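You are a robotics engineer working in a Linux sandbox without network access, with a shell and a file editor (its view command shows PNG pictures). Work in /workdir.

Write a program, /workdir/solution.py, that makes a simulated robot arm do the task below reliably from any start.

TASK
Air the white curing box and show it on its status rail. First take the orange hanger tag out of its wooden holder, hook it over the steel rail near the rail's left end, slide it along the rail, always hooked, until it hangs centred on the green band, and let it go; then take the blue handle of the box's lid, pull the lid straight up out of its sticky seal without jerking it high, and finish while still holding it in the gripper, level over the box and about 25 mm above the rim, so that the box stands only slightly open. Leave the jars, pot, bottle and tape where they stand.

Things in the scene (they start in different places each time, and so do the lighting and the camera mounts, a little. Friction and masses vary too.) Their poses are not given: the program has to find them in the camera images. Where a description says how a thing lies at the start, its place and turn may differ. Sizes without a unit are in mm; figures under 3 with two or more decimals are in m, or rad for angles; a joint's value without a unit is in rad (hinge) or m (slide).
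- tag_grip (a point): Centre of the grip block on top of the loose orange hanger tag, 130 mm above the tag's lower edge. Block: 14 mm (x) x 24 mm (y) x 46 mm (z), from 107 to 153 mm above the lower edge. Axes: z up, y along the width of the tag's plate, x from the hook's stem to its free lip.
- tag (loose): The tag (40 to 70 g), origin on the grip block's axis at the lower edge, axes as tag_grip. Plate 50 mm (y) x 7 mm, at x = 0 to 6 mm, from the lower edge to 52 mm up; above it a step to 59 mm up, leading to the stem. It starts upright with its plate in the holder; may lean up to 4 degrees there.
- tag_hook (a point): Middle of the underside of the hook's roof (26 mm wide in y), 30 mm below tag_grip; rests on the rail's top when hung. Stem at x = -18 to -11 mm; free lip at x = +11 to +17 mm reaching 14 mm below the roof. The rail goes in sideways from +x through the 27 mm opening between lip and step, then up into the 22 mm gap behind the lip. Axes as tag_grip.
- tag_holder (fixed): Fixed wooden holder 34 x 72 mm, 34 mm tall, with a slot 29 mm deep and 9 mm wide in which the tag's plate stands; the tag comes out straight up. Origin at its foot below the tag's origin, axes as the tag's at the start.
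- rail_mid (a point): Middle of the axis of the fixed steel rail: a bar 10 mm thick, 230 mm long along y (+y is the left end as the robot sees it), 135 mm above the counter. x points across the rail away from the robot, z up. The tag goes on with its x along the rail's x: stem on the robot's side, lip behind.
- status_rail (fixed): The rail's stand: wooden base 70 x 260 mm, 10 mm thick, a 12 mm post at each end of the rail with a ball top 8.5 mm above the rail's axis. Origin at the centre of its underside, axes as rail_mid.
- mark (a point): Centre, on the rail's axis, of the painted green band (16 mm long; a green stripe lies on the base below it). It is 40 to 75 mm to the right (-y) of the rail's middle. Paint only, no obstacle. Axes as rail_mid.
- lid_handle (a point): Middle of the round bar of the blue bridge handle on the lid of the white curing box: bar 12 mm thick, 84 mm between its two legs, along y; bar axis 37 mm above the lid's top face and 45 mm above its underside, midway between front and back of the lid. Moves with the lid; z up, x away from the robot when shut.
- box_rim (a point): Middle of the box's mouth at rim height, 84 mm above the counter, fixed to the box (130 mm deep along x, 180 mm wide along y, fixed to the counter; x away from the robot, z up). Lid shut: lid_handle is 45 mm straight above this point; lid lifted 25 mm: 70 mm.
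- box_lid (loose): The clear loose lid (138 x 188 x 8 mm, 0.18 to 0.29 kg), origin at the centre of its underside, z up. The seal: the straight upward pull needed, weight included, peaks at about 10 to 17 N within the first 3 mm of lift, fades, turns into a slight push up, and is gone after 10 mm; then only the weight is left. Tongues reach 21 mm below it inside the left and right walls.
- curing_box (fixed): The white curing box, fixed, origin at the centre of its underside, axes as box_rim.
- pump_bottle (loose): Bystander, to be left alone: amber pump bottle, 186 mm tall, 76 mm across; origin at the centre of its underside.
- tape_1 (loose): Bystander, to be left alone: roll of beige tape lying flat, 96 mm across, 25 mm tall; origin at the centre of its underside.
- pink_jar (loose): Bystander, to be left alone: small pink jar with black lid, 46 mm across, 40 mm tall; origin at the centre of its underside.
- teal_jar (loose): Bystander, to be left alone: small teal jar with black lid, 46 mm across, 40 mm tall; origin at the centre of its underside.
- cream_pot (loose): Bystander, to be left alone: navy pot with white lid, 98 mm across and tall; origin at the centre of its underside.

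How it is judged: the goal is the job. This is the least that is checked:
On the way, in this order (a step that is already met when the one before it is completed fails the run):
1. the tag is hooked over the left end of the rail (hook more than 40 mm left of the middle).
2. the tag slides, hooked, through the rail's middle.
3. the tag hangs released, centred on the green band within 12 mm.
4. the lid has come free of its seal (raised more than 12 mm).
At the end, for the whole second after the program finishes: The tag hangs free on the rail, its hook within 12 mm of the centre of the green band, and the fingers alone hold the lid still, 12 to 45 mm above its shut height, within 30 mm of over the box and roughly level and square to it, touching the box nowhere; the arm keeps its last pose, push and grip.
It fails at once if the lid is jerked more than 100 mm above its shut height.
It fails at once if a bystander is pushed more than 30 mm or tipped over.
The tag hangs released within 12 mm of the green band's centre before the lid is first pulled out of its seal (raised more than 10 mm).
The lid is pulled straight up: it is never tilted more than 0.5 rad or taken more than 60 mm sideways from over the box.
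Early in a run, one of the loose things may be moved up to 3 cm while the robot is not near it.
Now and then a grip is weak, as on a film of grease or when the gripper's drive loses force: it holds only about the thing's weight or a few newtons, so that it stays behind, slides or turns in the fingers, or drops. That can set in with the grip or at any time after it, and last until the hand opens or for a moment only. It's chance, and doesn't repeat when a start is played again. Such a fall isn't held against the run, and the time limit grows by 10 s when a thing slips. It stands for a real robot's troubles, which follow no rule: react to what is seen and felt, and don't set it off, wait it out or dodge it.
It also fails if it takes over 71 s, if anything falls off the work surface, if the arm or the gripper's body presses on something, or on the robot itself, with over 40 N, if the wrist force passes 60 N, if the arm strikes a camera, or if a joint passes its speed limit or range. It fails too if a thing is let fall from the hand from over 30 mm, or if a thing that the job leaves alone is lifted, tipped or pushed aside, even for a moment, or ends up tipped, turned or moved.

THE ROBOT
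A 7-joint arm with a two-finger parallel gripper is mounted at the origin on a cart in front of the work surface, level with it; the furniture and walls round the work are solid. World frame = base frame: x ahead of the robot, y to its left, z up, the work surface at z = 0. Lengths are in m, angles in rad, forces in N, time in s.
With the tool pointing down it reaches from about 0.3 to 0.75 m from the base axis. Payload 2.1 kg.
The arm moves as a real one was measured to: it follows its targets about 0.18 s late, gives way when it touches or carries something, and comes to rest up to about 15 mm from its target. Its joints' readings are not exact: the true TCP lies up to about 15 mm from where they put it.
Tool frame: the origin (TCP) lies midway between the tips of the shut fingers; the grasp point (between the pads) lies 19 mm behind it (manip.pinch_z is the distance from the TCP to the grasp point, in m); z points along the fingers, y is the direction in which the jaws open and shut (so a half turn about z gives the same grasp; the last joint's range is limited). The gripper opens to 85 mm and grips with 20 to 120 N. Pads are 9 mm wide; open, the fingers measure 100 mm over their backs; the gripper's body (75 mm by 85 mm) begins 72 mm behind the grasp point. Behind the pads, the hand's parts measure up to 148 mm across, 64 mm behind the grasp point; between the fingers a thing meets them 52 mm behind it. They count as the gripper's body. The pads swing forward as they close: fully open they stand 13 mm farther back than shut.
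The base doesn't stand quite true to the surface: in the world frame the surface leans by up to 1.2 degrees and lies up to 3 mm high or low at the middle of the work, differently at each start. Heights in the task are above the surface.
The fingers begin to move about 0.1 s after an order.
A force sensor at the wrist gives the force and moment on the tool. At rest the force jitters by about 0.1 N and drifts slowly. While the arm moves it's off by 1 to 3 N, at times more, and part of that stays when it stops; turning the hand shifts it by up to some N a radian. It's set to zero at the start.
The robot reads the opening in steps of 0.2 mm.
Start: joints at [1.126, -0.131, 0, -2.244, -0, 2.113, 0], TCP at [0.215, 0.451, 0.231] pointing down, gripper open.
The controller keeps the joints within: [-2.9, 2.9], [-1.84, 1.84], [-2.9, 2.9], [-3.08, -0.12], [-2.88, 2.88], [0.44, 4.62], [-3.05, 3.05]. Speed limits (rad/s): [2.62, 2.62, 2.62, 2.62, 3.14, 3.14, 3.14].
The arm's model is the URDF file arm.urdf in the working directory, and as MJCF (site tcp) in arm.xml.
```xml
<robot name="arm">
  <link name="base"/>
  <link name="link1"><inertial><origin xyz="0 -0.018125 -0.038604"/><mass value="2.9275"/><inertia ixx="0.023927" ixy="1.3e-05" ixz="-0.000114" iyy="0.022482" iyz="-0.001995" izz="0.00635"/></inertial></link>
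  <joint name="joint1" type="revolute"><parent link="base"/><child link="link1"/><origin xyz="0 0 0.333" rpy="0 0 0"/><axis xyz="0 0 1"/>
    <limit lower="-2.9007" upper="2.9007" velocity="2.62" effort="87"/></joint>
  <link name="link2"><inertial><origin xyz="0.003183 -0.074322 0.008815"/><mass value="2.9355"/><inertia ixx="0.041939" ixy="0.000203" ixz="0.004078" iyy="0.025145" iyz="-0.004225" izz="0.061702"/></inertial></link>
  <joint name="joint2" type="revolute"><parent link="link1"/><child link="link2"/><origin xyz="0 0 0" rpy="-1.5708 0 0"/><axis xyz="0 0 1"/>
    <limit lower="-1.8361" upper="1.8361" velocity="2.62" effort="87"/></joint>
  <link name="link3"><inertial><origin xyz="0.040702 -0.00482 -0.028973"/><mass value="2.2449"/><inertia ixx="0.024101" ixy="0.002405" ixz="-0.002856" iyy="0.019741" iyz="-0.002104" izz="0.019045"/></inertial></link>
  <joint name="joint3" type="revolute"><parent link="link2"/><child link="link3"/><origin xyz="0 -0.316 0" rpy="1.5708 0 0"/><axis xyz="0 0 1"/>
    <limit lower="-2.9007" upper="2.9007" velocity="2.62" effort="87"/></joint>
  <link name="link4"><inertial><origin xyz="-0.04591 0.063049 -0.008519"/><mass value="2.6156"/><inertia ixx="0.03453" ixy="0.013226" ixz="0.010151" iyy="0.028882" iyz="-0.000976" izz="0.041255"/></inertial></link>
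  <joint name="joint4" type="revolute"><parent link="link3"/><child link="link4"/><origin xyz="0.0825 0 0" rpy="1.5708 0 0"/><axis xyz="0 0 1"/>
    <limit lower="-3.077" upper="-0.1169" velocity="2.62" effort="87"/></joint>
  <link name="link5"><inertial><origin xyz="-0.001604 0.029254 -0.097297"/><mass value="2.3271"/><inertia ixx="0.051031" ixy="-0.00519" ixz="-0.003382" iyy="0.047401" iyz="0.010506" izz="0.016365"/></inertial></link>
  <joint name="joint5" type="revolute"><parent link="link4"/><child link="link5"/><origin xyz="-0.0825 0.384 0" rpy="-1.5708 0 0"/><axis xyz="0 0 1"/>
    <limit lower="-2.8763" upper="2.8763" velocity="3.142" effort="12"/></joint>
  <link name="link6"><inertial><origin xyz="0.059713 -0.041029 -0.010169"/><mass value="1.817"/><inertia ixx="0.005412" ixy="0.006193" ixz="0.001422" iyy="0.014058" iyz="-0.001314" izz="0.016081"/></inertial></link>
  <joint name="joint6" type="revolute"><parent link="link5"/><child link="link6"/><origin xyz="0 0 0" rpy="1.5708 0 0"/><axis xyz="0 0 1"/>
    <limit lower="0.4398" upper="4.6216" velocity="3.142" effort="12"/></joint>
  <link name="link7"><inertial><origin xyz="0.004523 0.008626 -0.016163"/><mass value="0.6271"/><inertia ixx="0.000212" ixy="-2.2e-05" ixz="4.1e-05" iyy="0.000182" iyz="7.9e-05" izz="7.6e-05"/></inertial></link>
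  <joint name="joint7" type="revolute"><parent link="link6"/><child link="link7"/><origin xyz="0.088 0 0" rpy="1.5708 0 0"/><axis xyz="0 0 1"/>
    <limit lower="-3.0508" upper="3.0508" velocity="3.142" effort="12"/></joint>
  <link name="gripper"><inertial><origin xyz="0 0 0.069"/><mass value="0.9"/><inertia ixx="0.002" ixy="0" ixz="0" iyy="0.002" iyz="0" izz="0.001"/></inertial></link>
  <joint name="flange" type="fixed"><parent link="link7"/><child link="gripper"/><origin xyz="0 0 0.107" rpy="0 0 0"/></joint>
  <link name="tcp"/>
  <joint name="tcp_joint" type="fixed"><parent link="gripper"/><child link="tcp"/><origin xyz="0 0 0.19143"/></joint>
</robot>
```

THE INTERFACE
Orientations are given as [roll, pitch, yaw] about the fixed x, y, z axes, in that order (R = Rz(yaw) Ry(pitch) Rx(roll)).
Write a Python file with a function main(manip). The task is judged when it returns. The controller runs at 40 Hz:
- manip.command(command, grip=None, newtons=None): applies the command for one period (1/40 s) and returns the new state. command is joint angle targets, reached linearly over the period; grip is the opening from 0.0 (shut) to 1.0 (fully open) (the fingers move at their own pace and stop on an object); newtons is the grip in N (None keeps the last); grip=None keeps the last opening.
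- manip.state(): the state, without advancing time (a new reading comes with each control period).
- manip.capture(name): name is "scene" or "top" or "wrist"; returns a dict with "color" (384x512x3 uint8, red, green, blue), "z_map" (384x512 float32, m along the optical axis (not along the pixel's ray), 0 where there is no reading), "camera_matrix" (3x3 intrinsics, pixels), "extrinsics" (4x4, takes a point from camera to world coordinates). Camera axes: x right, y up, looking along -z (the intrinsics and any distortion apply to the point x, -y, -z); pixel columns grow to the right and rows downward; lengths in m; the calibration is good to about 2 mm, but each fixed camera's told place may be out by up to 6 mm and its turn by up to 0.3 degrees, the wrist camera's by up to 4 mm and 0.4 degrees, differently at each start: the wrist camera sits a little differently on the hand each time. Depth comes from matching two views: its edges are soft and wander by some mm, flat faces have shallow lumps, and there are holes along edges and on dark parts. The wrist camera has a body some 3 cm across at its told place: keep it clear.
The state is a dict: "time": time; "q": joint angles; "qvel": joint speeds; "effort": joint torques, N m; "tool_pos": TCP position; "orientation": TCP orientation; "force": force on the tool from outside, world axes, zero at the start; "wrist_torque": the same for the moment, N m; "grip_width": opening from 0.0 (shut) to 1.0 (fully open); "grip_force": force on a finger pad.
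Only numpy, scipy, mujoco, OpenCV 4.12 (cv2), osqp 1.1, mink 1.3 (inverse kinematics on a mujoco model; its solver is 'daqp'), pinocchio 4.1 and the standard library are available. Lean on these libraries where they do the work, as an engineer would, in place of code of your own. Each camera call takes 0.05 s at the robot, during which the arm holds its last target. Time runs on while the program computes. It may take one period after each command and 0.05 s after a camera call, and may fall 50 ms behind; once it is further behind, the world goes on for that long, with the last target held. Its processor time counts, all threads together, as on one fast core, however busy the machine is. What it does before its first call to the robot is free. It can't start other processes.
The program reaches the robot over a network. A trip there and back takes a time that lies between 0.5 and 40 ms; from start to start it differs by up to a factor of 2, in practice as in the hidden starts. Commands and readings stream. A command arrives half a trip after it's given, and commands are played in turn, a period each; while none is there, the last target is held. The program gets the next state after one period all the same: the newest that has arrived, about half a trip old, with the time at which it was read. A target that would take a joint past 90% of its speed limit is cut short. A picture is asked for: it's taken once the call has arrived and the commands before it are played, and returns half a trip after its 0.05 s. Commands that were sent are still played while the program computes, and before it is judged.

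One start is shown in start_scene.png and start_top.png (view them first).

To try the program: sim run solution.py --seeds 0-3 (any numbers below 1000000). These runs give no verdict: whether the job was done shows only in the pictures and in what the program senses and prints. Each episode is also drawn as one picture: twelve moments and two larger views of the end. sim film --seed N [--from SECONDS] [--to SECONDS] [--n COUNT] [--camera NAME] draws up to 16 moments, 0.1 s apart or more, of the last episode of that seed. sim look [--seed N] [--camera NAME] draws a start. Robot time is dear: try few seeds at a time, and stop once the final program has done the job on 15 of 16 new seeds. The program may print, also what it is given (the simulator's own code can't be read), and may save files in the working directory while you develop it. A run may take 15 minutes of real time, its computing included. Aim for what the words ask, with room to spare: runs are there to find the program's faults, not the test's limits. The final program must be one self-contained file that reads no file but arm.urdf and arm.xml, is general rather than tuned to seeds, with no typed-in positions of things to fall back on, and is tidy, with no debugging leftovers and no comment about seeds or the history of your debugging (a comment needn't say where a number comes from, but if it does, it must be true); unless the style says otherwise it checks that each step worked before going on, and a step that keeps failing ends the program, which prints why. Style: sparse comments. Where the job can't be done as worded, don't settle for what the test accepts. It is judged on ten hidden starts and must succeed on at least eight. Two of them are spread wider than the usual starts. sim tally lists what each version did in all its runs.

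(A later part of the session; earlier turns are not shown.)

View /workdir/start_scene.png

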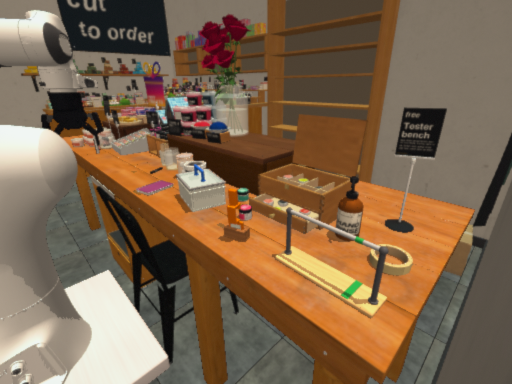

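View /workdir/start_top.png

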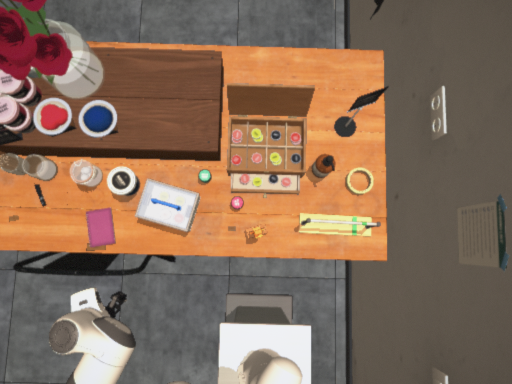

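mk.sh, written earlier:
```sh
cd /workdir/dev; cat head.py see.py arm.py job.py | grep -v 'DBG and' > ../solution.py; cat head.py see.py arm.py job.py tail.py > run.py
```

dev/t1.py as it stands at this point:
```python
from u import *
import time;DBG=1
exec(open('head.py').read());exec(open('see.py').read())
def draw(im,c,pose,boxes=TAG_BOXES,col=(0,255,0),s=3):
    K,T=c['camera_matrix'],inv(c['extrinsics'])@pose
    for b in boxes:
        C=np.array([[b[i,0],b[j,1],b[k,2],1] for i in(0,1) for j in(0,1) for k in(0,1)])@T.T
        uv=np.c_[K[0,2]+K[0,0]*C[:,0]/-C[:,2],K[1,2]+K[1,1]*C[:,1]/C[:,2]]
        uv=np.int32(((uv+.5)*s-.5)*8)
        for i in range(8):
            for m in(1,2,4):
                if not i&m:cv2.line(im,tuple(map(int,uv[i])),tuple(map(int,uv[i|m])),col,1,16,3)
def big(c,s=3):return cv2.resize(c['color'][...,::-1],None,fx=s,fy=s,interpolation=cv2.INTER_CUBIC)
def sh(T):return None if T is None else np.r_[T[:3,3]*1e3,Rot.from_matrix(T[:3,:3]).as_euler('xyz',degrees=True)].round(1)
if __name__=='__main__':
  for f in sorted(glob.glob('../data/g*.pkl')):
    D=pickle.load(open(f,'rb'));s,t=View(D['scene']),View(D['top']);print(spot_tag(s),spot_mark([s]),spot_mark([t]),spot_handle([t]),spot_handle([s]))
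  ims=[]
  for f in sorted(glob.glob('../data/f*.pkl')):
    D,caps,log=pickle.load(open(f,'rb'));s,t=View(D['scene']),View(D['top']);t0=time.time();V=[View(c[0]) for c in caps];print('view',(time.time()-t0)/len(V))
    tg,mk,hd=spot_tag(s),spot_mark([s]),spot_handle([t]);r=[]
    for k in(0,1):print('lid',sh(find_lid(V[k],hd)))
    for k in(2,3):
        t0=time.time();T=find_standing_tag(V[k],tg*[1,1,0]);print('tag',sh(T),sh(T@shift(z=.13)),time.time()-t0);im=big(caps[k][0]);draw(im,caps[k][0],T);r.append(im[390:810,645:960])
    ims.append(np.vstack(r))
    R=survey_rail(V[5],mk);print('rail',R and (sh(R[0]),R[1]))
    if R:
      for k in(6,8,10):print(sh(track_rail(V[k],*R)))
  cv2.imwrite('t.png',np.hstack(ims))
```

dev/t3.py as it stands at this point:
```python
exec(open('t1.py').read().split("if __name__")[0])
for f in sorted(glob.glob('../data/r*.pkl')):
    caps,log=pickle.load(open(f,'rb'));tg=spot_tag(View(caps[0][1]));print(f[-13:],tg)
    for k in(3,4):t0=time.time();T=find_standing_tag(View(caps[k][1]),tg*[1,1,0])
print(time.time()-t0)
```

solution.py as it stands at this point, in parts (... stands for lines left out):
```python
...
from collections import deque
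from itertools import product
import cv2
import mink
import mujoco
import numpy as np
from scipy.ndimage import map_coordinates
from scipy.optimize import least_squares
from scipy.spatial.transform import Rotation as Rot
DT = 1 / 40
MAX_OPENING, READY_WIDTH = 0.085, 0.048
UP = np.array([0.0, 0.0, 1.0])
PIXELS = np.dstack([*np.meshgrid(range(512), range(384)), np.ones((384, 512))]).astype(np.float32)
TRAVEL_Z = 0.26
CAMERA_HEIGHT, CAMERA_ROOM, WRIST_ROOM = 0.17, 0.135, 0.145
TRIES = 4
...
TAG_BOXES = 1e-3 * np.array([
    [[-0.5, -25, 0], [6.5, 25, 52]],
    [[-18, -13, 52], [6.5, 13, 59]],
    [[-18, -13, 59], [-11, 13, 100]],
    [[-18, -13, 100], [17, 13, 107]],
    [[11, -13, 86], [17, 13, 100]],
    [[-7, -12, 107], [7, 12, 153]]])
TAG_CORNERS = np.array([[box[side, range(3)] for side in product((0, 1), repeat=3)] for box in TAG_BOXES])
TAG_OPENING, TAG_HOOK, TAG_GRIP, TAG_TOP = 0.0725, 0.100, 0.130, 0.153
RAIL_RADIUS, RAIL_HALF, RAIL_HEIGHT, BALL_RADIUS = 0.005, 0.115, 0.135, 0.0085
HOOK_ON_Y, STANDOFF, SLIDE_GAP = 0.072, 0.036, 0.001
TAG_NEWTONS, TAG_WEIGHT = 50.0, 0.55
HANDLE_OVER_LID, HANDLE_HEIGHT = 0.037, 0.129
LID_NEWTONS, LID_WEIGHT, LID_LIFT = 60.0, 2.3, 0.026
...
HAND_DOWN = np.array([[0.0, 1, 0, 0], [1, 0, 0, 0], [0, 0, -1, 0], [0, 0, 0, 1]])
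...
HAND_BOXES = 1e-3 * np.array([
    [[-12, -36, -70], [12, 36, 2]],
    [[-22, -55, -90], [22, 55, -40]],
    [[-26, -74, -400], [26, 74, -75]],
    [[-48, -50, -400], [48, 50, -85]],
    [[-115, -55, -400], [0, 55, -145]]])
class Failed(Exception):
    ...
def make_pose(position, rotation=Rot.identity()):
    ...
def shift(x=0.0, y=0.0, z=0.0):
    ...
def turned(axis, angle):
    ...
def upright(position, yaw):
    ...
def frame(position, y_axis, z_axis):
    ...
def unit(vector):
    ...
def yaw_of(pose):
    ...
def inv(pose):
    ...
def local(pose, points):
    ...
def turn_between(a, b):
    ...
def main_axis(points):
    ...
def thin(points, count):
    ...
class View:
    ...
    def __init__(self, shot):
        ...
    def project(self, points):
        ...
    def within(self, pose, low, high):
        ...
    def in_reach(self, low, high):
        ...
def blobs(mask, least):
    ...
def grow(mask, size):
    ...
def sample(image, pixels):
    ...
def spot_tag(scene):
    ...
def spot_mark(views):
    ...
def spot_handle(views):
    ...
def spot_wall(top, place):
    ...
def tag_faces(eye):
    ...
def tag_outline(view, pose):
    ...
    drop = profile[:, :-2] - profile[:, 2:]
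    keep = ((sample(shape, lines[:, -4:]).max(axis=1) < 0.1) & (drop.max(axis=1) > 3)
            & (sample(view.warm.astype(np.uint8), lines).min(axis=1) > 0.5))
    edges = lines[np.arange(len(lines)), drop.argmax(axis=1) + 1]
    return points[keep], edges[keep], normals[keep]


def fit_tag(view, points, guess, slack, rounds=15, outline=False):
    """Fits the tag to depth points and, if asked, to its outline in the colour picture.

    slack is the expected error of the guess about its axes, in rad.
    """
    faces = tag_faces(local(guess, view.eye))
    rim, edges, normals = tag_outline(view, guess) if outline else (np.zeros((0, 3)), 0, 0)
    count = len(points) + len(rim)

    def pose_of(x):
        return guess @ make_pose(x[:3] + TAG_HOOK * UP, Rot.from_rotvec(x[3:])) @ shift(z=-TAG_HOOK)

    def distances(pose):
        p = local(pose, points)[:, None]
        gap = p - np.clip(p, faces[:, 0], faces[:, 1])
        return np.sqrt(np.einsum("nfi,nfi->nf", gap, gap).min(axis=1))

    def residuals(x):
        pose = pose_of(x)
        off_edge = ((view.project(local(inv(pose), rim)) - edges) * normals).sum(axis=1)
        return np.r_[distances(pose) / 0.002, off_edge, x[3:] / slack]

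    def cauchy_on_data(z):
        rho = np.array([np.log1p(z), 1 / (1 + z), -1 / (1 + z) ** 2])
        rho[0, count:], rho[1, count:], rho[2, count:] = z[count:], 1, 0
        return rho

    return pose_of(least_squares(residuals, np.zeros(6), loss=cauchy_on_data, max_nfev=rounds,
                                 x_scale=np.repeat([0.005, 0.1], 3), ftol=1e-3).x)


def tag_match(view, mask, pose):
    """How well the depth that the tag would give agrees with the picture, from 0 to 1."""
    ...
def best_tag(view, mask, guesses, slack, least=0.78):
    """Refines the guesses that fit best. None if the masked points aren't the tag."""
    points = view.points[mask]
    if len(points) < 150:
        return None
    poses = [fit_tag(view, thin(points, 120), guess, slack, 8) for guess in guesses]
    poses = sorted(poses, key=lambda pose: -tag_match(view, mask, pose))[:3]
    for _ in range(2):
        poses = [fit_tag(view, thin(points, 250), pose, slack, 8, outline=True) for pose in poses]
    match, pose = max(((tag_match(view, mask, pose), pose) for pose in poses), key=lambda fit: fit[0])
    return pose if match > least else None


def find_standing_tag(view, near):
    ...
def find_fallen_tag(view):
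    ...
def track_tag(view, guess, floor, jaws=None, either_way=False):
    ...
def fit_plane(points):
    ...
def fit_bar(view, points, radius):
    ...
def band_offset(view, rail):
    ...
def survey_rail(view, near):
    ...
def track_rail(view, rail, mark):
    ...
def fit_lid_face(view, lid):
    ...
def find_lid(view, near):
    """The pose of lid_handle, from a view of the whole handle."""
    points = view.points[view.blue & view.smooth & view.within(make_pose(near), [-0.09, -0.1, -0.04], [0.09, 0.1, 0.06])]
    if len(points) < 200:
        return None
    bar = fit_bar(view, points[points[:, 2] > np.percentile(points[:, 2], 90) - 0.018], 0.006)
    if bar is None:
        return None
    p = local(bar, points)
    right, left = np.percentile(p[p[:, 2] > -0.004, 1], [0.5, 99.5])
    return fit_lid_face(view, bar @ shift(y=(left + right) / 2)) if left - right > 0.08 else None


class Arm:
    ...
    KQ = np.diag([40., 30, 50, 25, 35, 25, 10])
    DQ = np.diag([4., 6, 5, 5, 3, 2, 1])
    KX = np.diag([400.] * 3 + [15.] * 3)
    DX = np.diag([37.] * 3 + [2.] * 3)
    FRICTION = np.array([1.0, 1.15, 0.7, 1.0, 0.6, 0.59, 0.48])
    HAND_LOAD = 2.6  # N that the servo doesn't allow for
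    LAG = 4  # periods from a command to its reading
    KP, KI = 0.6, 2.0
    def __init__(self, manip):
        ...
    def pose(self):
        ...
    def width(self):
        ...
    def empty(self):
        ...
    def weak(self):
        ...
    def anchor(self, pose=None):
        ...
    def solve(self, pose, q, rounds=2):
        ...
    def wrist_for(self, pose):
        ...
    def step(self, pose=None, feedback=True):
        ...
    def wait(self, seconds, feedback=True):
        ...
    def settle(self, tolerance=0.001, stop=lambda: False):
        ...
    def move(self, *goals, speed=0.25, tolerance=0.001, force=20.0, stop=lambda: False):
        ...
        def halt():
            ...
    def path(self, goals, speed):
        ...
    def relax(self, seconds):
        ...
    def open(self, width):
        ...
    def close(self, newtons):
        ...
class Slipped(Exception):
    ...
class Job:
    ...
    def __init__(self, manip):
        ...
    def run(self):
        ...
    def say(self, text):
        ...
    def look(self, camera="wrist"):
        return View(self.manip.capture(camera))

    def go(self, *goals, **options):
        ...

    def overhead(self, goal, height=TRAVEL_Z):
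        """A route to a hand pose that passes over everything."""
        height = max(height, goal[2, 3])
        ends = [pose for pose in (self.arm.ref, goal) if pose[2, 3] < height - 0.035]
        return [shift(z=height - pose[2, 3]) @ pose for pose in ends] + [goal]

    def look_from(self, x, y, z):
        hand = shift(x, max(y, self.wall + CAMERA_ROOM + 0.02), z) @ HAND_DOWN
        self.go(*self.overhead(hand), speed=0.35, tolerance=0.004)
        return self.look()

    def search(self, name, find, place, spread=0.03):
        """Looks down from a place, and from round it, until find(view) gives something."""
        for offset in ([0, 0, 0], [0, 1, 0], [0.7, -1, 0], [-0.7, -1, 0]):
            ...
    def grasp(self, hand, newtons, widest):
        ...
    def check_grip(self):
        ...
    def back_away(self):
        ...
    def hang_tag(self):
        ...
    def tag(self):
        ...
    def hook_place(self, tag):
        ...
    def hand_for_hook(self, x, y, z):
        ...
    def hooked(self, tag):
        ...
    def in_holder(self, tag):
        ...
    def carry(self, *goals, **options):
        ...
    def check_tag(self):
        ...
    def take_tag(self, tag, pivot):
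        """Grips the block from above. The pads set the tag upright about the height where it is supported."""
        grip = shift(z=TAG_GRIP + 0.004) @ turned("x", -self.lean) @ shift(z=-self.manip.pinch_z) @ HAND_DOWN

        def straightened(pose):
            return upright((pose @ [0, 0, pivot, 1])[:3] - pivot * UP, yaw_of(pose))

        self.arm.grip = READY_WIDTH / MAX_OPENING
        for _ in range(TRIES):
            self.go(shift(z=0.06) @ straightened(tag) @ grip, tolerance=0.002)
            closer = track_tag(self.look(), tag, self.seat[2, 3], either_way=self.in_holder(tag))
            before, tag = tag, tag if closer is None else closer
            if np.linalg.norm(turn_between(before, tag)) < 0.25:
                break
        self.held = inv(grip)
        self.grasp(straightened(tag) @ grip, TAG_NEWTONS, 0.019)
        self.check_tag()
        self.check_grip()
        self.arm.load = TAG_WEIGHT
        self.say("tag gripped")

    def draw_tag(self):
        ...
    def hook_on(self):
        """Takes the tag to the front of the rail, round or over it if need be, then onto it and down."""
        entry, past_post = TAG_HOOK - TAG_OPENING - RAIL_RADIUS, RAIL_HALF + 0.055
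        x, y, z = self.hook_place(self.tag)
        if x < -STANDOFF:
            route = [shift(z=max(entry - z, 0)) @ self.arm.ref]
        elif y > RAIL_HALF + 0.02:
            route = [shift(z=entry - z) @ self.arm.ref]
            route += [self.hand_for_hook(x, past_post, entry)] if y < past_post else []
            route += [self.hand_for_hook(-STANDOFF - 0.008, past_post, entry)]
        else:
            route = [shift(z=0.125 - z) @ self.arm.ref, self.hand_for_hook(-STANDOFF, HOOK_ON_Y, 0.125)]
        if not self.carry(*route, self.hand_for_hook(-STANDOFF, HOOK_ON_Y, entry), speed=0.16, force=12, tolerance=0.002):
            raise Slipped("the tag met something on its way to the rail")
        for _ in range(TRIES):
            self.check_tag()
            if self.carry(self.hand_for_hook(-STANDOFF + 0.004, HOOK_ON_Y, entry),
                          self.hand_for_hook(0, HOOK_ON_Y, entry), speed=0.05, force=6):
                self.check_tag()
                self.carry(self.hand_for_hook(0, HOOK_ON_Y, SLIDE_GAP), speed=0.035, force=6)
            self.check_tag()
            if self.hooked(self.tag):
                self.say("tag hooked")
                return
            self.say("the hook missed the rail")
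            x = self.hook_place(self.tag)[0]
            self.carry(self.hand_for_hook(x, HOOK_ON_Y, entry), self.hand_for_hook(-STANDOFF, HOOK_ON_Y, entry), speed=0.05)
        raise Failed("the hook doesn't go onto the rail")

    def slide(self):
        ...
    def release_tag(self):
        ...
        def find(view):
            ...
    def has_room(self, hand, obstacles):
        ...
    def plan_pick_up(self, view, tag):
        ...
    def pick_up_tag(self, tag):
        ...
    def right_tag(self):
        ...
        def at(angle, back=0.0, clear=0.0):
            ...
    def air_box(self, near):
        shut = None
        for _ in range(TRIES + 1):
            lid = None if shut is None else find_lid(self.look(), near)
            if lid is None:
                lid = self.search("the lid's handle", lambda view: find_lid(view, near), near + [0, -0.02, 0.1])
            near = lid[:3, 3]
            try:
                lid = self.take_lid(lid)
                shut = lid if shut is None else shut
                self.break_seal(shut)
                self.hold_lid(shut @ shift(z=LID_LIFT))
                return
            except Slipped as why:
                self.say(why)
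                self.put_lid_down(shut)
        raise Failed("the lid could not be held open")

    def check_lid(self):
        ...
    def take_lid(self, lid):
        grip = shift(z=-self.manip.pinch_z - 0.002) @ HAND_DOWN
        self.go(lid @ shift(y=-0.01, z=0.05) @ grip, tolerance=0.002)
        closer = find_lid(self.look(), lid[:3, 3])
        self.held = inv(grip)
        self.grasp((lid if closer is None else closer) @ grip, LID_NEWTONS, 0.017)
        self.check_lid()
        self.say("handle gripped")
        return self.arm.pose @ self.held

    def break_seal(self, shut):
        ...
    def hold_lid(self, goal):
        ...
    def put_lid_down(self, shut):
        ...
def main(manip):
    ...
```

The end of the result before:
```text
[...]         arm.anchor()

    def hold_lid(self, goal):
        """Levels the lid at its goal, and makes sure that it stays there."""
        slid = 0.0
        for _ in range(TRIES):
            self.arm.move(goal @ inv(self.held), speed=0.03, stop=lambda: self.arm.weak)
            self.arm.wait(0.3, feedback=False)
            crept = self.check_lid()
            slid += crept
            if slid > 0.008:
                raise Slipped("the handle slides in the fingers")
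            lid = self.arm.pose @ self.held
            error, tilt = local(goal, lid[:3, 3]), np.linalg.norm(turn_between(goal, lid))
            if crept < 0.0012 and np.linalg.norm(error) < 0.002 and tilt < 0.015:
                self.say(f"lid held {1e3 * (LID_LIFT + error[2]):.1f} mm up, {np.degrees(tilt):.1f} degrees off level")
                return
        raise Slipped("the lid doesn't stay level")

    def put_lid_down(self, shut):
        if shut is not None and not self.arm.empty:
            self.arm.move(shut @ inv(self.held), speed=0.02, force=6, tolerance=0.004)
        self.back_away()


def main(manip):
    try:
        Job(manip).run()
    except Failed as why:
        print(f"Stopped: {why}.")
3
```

```bash
cd /workdir/dev; python3 - <<'E'
def rep(s,a,b):
    assert s.count(a)==1,(s.count(a),a);return s.replace(a,b)
s=open('job.py').read()
s=rep(s,"        return View(self.manip.capture(camera))\n","        shot = self.manip.capture(camera)\n        self.arm.state = self.manip.state()\n        return View(shot)\n")
s=rep(s,'''        if not self.carry(*route, self.hand_for_hook(-STANDOFF, HOOK_ON_Y, entry), speed=0.16''','''        route.append(self.hand_for_hook(-STANDOFF, HOOK_ON_Y, entry))
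        if not self.carry(*route, speed=0.16''')
s=rep(s,"entry), self.hand_for_hook(-STANDOFF, HOOK_ON_Y, entry), speed=0.05)","entry),\n                       self.hand_for_hook(-STANDOFF, HOOK_ON_Y, entry), speed=0.05)")
open('job.py','w').write(s)
s=open('see.py').read()
s=rep(s,"rounds=15, ","");s=rep(s,"max_nfev=rounds","max_nfev=8");s=rep(s,"slack, 8)","slack)");s=rep(s,"slack, 8, outline","slack, outline")
s=rep(s,"    points = view.points[view.blue & view.smooth & view.within(make_pose(near), [-0.09, -0.1, -0.04], [0.09, 0.1, 0.06])]\n","    around = view.within(make_pose(near), [-0.09, -0.1, -0.04], [0.09, 0.1, 0.06])\n    points = view.points[view.blue & view.smooth & around]\n")
open('see.py','w').write(s)
E
sh mk.sh; cd ..; awk 'length>120' solution.py; sim run solution.py --seeds 100-107
```

```text
seed 100: ran (27.45 s, 0.46 s of it while the program computed)
  peaks (forces smoothed over 0.04 s; joint_speed as a share of its limit): {'wrist_N': 14.3, 'joint_speed': 0.6}
  printed:
      3.2 s  rail found, band 49 mm right of its middle
      7.4 s  tag gripped
     11.9 s  tag hooked
     16.3 s  tag hangs -0.5 mm from the band's centre
     22.9 s  handle gripped
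     24.6 s  pulled with up to 14.1 N
     26.1 s  lid held 26.8 mm up, 0.0 degrees off level
seed 101: ran (28.0 s, 0.24 s of it while the program computed)
  peaks (forces smoothed over 0.04 s; joint_speed as a share of its limit): {'wrist_N': 14.26, 'joint_speed': 0.6}
  printed:
      3.3 s  rail found, band 60 mm right of its middle
      8.2 s  tag gripped
     13.7 s  tag hooked
     17.8 s  tag hangs -1.7 mm from the band's centre
     23.6 s  handle gripped
     25.3 s  pulled with up to 14.6 N
     26.7 s  lid held 26.4 mm up, 0.2 degrees off level
seed 102: ran (26.53 s, 0.28 s of it while the program computed)
  peaks (forces smoothed over 0.04 s; joint_speed as a share of its limit): {'wrist_N': 12.96, 'joint_speed': 0.58}
  printed:
      3.2 s  rail found, band 58 mm right of its middle
      7.7 s  tag gripped
     12.0 s  tag hooked
     16.4 s  tag hangs -1.0 mm from the band's centre
     22.1 s  handle gripped
     23.8 s  pulled with up to 13.5 N
     25.2 s  lid held 26.8 mm up, 0.3 degrees off level
seed 103: ran (36.28 s, 0.33 s of it while the program computed)
  peaks (forces smoothed over 0.04 s; joint_speed as a share of its limit): {'wrist_N': 13.87, 'joint_speed': 0.65}
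  printed:
      3.2 s  rail found, band 55 mm right of its middle
      7.6 s  tag gripped
     12.6 s  tag hooked
     17.0 s  tag hangs -0.2 mm from the band's centre
     24.6 s  the grip is weak
     31.9 s  handle gripped
     33.6 s  pulled with up to 13.7 N
     35.0 s  lid held 26.2 mm up, 0.4 degrees off level
seed 104: ran (23.62 s, 0.35 s of it while the program computed)
  peaks (forces smoothed over 0.04 s; joint_speed as a share of its limit): {'wrist_N': 2.08, 'joint_speed': 0.6}
  printed:
      3.2 s  rail found, band 54 mm right of its middle
      7.9 s  tag gripped
     12.7 s  tag hooked
     17.0 s  tag hangs -0.6 mm from the band's centre
    Stopped: the wrist camera can't find the lid's handle.
seed 105: ran (26.2 s, 0.48 s of it while the program computed)
  peaks (forces smoothed over 0.04 s; joint_speed as a share of its limit): {'wrist_N': 14.78, 'joint_speed': 0.55}
  printed:
      3.3 s  rail found, band 52 mm right of its middle
      7.7 s  tag gripped
     12.0 s  tag hooked
     16.4 s  tag hangs -1.1 mm from the band's centre
     21.7 s  handle gripped
     23.5 s  pulled with up to 13.9 N
     24.9 s  lid held 25.9 mm up, 0.5 degrees off level
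seed 106: ran (26.67 s, 0.35 s of it while the program computed)
  peaks (forces smoothed over 0.04 s; joint_speed as a share of its limit): {'wrist_N': 14.85, 'joint_speed': 0.59}
  printed:
      3.1 s  rail found, band 35 mm right of its middle
      7.4 s  tag gripped
     12.5 s  tag hooked
     16.6 s  tag hangs -0.4 mm from the band's centre
     22.2 s  handle gripped
     24.0 s  pulled with up to 14.9 N
     25.3 s  lid held 25.5 mm up, 0.4 degrees off level
seed 107: ran (25.84 s, 0.28 s of it while the program computed)
  peaks (forces smoothed over 0.04 s; joint_speed as a share of its limit): {'wrist_N': 13.45, 'joint_speed': 0.63}
  printed:
      3.2 s  rail found, band 55 mm right of its middle
      7.3 s  tag gripped
     11.4 s  tag hooked
     15.8 s  tag hangs -1.0 mm from the band's centre
     21.5 s  handle gripped
     23.2 s  pulled with up to 14.4 N
     24.5 s  lid held 26.6 mm up, 0.4 degrees off level
seed 100 drawn, picture: /workdir/pics/film_41_100.png
seed 101 drawn, picture: /workdir/pics/film_41_101.png
seed 102 drawn, picture: /workdir/pics/film_41_102.png
seed 103 drawn, picture: /workdir/pics/film_41_103.png
seed 104 drawn, picture: /workdir/pics/film_41_104.png
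seed 105 drawn, picture: /workdir/pics/film_41_105.png
seed 106 drawn, picture: /workdir/pics/film_41_106.png
seed 107 drawn, picture: /workdir/pics/film_41_107.png
8 run
```

```bash
cd /workdir/dev; (cat run.py; echo "Job.hang_tag=lambda s:None
def _tl(s,l):raise Failed('ok')
Job.take_lid=_tl") > runl.py; cd ..; sim run dev/runl.py --seeds 103-104 | grep -E "seed|pkl|Failed"
```

View /workdir/pics/film_41_104.png

```text
seed 103: ran (9.95 s, 0.12 s of it while the program computed)
        def _tl(s,l):raise Failed('ok')
    program.Failed: ok
        def _tl(s,l):raise Failed('ok')
    program.Failed: ok
    /workdir/data/r218957070.pkl
seed 104: ran (10.32 s, 0.1 s of it while the program computed)
        def _tl(s,l):raise Failed('ok')
    program.Failed: ok
        def _tl(s,l):raise Failed('ok')
    program.Failed: ok
    /workdir/data/r218961196.pkl
seed 103 drawn, picture: /workdir/pics/film_43_103.png
seed 104 drawn, picture: /workdir/pics/film_43_104.png
```

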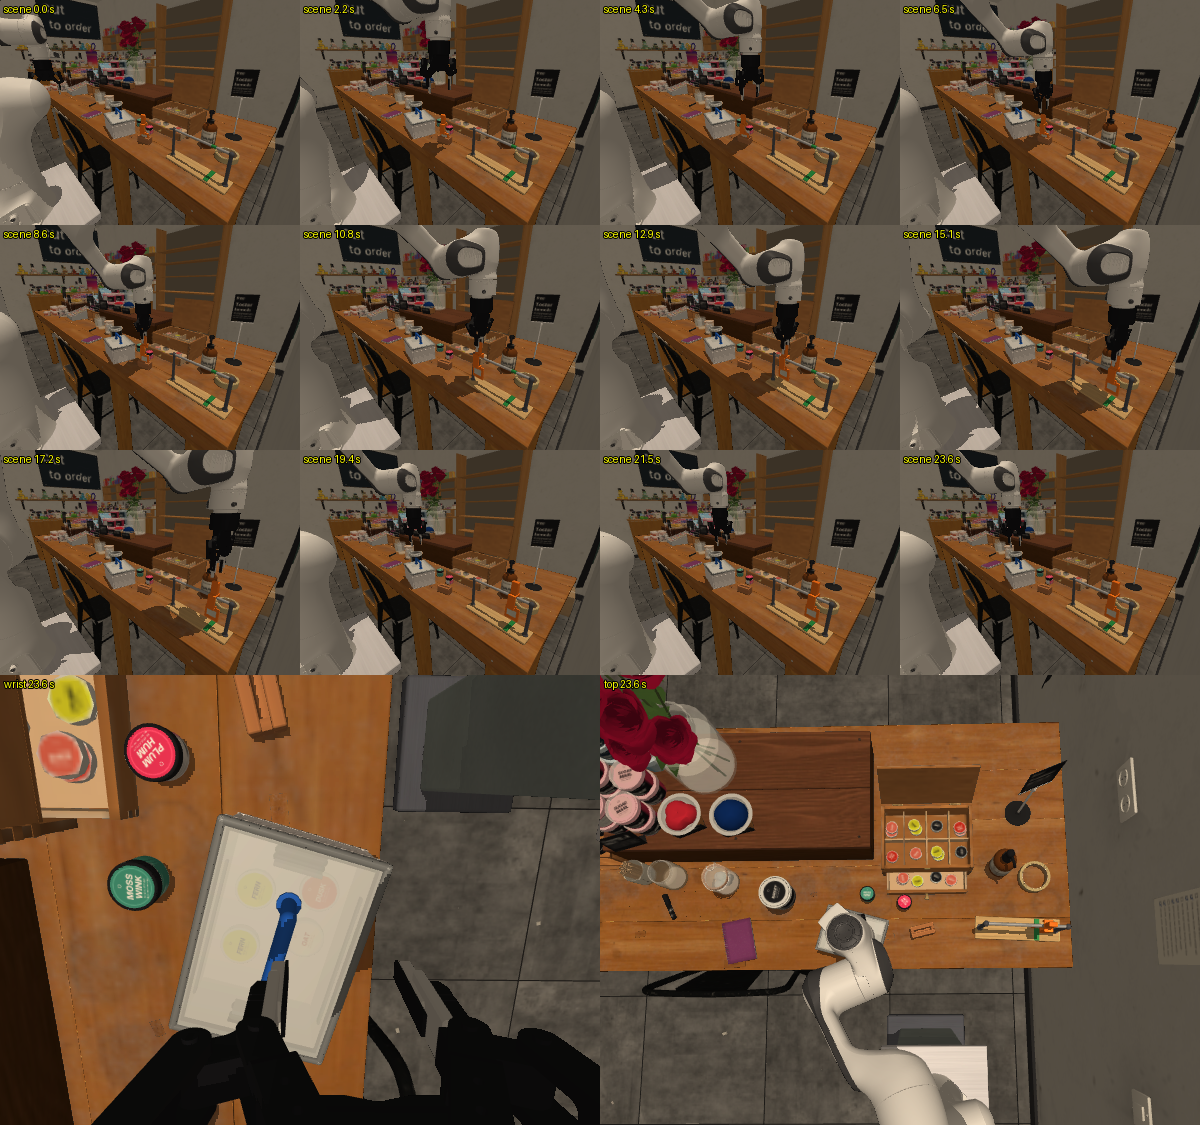

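```bash
cd /workdir/dev; cat > t4.py <<'E'
exec(open('t1.py').read().split("if __name__")[0].replace("open('see.py').read()","""open('see.py').read().replace("    return fit_lid_face(view, bar","    print(round((left-right)*1e3),end=' ');return fit_lid_face(view, bar")"""))
for f in sorted(glob.glob('../data/r*.pkl')):
    caps,log=pickle.load(open(f,'rb'));h=spot_handle([View(caps[1][1])])
    for c in caps[2:]:
        if np.linalg.norm(c[5][:2,3]-h[:2])<.06 and c[5][2,3]>.16 and c[2]['grip_width']>.4:print('z%d:'%(c[5][2,3]*100),end='');find_lid(View(c[1]),h)
    print()
E
python3 t4.py | grep .
```

```text
z22:87 z16:90 
z22:91 z16:89 
z22:89 z16:90 z23:89 z16:89 z23:90 z16:90 z23:90 z16:90 
z22:90 z16:91 z23:89 z16:90 z23:90 z16:90 
z22:88 z16:90 
z22:89 z16:90 
z22:92 z16:90 z17:87 z16:89 
z22:91 z17:89 
z22:89 z16:90 
z22:66 z22:88 
z22:89 z16:90 
z22:88 z17:88 
z22:88 z16:89 
z22:88 z16:88 z19:90 z16:89 
z22:51 z22:80 z22:83 
z22:32 z22:62 z22:z22:89
```

```bash
cd /workdir/dev; python3 - <<'E'
def rep(s,a,b):
    assert s.count(a)==1,(s.count(a),a);return s.replace(a,b)
s=open('job.py').read()
s=rep(s,"near + [0, -0.02, 0.1])","near + [0, 0.02, 0.11])")
s=rep(s,"    def look_from(self, x, y, z):\n","    def look_from(self, x, y, z):\n        self.arm.grip = 1.0\n")
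s=rep(s,"        self.go(lid @ shift(y=-0.01, z=0.05) @ grip","        self.arm.grip = READY_WIDTH / MAX_OPENING\n        self.go(lid @ shift(y=-0.01, z=0.05) @ grip")
open('job.py','w').write(s)
s=open('see.py').read()
s=rep(s,"left - right > 0.08 ","left - right > 0.084 ")
open('see.py','w').write(s)
E
sh mk.sh; cd ..; sim run solution.py --seeds 104 | head -12; sim run solution.py --seeds 200-207
```

```text
seed 104: ran (30.93 s, 0.12 s of it while the program computed)
  peaks (forces smoothed over 0.04 s; joint_speed as a share of its limit): {'wrist_N': 14.84, 'joint_speed': 0.6}
  printed:
      3.2 s  rail found, band 54 mm right of its middle
      7.7 s  tag gripped
     12.4 s  tag hooked
     12.4 s  the grip is weak
     16.4 s  tag gripped
     20.7 s  tag hangs -0.9 mm from the band's centre
     26.4 s  handle gripped
     28.2 s  pulled with up to 14.9 N
     29.6 s  lid held 25.9 mm up, 0.3 degrees off level
seed 200: ran (27.54 s, 0.22 s of it while the program computed)
  peaks (forces smoothed over 0.04 s; joint_speed as a share of its limit): {'wrist_N': 14.5, 'joint_speed': 0.56}
  printed:
      3.4 s  rail found, band 70 mm right of its middle
      7.9 s  tag gripped
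     12.4 s  tag hooked
     17.0 s  tag hangs -1.1 mm from the band's centre
     23.1 s  handle gripped
     24.9 s  pulled with up to 14.6 N
     26.2 s  lid held 25.4 mm up, 0.5 degrees off level
seed 201: ran (26.14 s, 0.21 s of it while the program computed)
  peaks (forces smoothed over 0.04 s; joint_speed as a share of its limit): {'wrist_N': 13.86, 'joint_speed': 0.54}
  printed:
      3.1 s  rail found, band 67 mm right of its middle
      7.3 s  tag gripped
     11.5 s  tag hooked
     16.1 s  tag hangs -0.3 mm from the band's centre
     21.7 s  handle gripped
     23.4 s  pulled with up to 14.1 N
     24.8 s  lid held 26.2 mm up, 0.3 degrees off level
seed 202: ran (28.15 s, 0.2 s of it while the program computed)
  peaks (forces smoothed over 0.04 s; joint_speed as a share of its limit): {'wrist_N': 14.89, 'joint_speed': 0.62}
  printed:
      3.3 s  rail found, band 53 mm right of its middle
      7.7 s  tag gripped
     12.8 s  tag hooked
     17.4 s  tag hangs +0.2 mm from the band's centre
     23.6 s  handle gripped
     25.4 s  pulled with up to 14.8 N
     26.8 s  lid held 25.3 mm up, 0.1 degrees off level
seed 203: ran (32.32 s, 0.46 s of it while the program computed)
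  peaks (forces smoothed over 0.04 s; joint_speed as a share of its limit): {'wrist_N': 14.57, 'joint_speed': 0.56}
  printed:
      3.3 s  rail found, band 48 mm right of its middle
      7.7 s  tag gripped
      8.3 s  the grip is weak
     12.9 s  tag gripped
     17.6 s  tag hooked
     21.8 s  tag hangs -1.0 mm from the band's centre
     27.9 s  handle gripped
     29.6 s  pulled with up to 15.7 N
     31.0 s  lid held 25.2 mm up, 0.3 degrees off level
seed 204: ran (34.73 s, 0.62 s of it while the program computed)
  peaks (forces smoothed over 0.04 s; joint_speed as a share of its limit): {'wrist_N': 14.91, 'joint_speed': 0.56}
  printed:
      3.2 s  rail found, band 56 mm right of its middle
      7.8 s  the grip is weak
     11.9 s  the grip is weak
     15.8 s  tag gripped
     20.1 s  tag hooked
     24.5 s  tag hangs -0.8 mm from the band's centre
     30.2 s  handle gripped
     32.0 s  pulled with up to 14.9 N
     33.4 s  lid held 25.7 mm up, 0.3 degrees off level
seed 205: ran (34.67 s, 0.23 s of it while the program computed)
  peaks (forces smoothed over 0.04 s; joint_speed as a share of its limit): {'wrist_N': 13.73, 'joint_speed': 0.59}
  printed:
      3.3 s  rail found, band 55 mm right of its middle
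      8.0 s  tag gripped
     13.7 s  tag hooked
     18.4 s  tag hangs -0.6 mm from the band's centre
     24.6 s  the grip is weak
     30.2 s  handle gripped
     31.9 s  pulled with up to 13.5 N
     33.3 s  lid held 26.5 mm up, 0.8 degrees off level
seed 206: ran (26.62 s, 0.31 s of it while the program computed)
  peaks (forces smoothed over 0.04 s; joint_speed as a share of its limit): {'wrist_N': 13.35, 'joint_speed': 0.59}
  printed:
      3.2 s  rail found, band 45 mm right of its middle
      7.5 s  tag gripped
     12.1 s  tag hooked
     16.4 s  tag hangs -0.3 mm from the band's centre
     22.3 s  handle gripped
     23.9 s  pulled with up to 13.6 N
     25.3 s  lid held 26.7 mm up, 0.4 degrees off level
seed 207: ran (26.52 s, 0.17 s of it while the program computed)
  peaks (forces smoothed over 0.04 s; joint_speed as a share of its limit): {'wrist_N': 14.48, 'joint_speed': 0.57}
  printed:
      3.3 s  rail found, band 51 mm right of its middle
      7.6 s  tag gripped
     11.9 s  tag hooked
     16.1 s  tag hangs -1.3 mm from the band's centre
     22.1 s  handle gripped
     23.8 s  pulled with up to 14.2 N
     25.2 s  lid held 25.6 mm up, 0.7 degrees off level
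seed 200 drawn, picture: /workdir/pics/film_52_200.png
seed 201 drawn, picture: /workdir/pics/film_52_201.png
seed 202 drawn, picture: /workdir/pics/film_52_202.png
seed 203 drawn, picture: /workdir/pics/film_52_203.png
seed 204 drawn, picture: /workdir/pics/film_52_204.png
seed 205 drawn, picture: /workdir/pics/film_52_205.png
seed 206 drawn, picture: /workdir/pics/film_52_206.png
seed 207 drawn, picture: /workdir/pics/film_52_207.png
8 run
```

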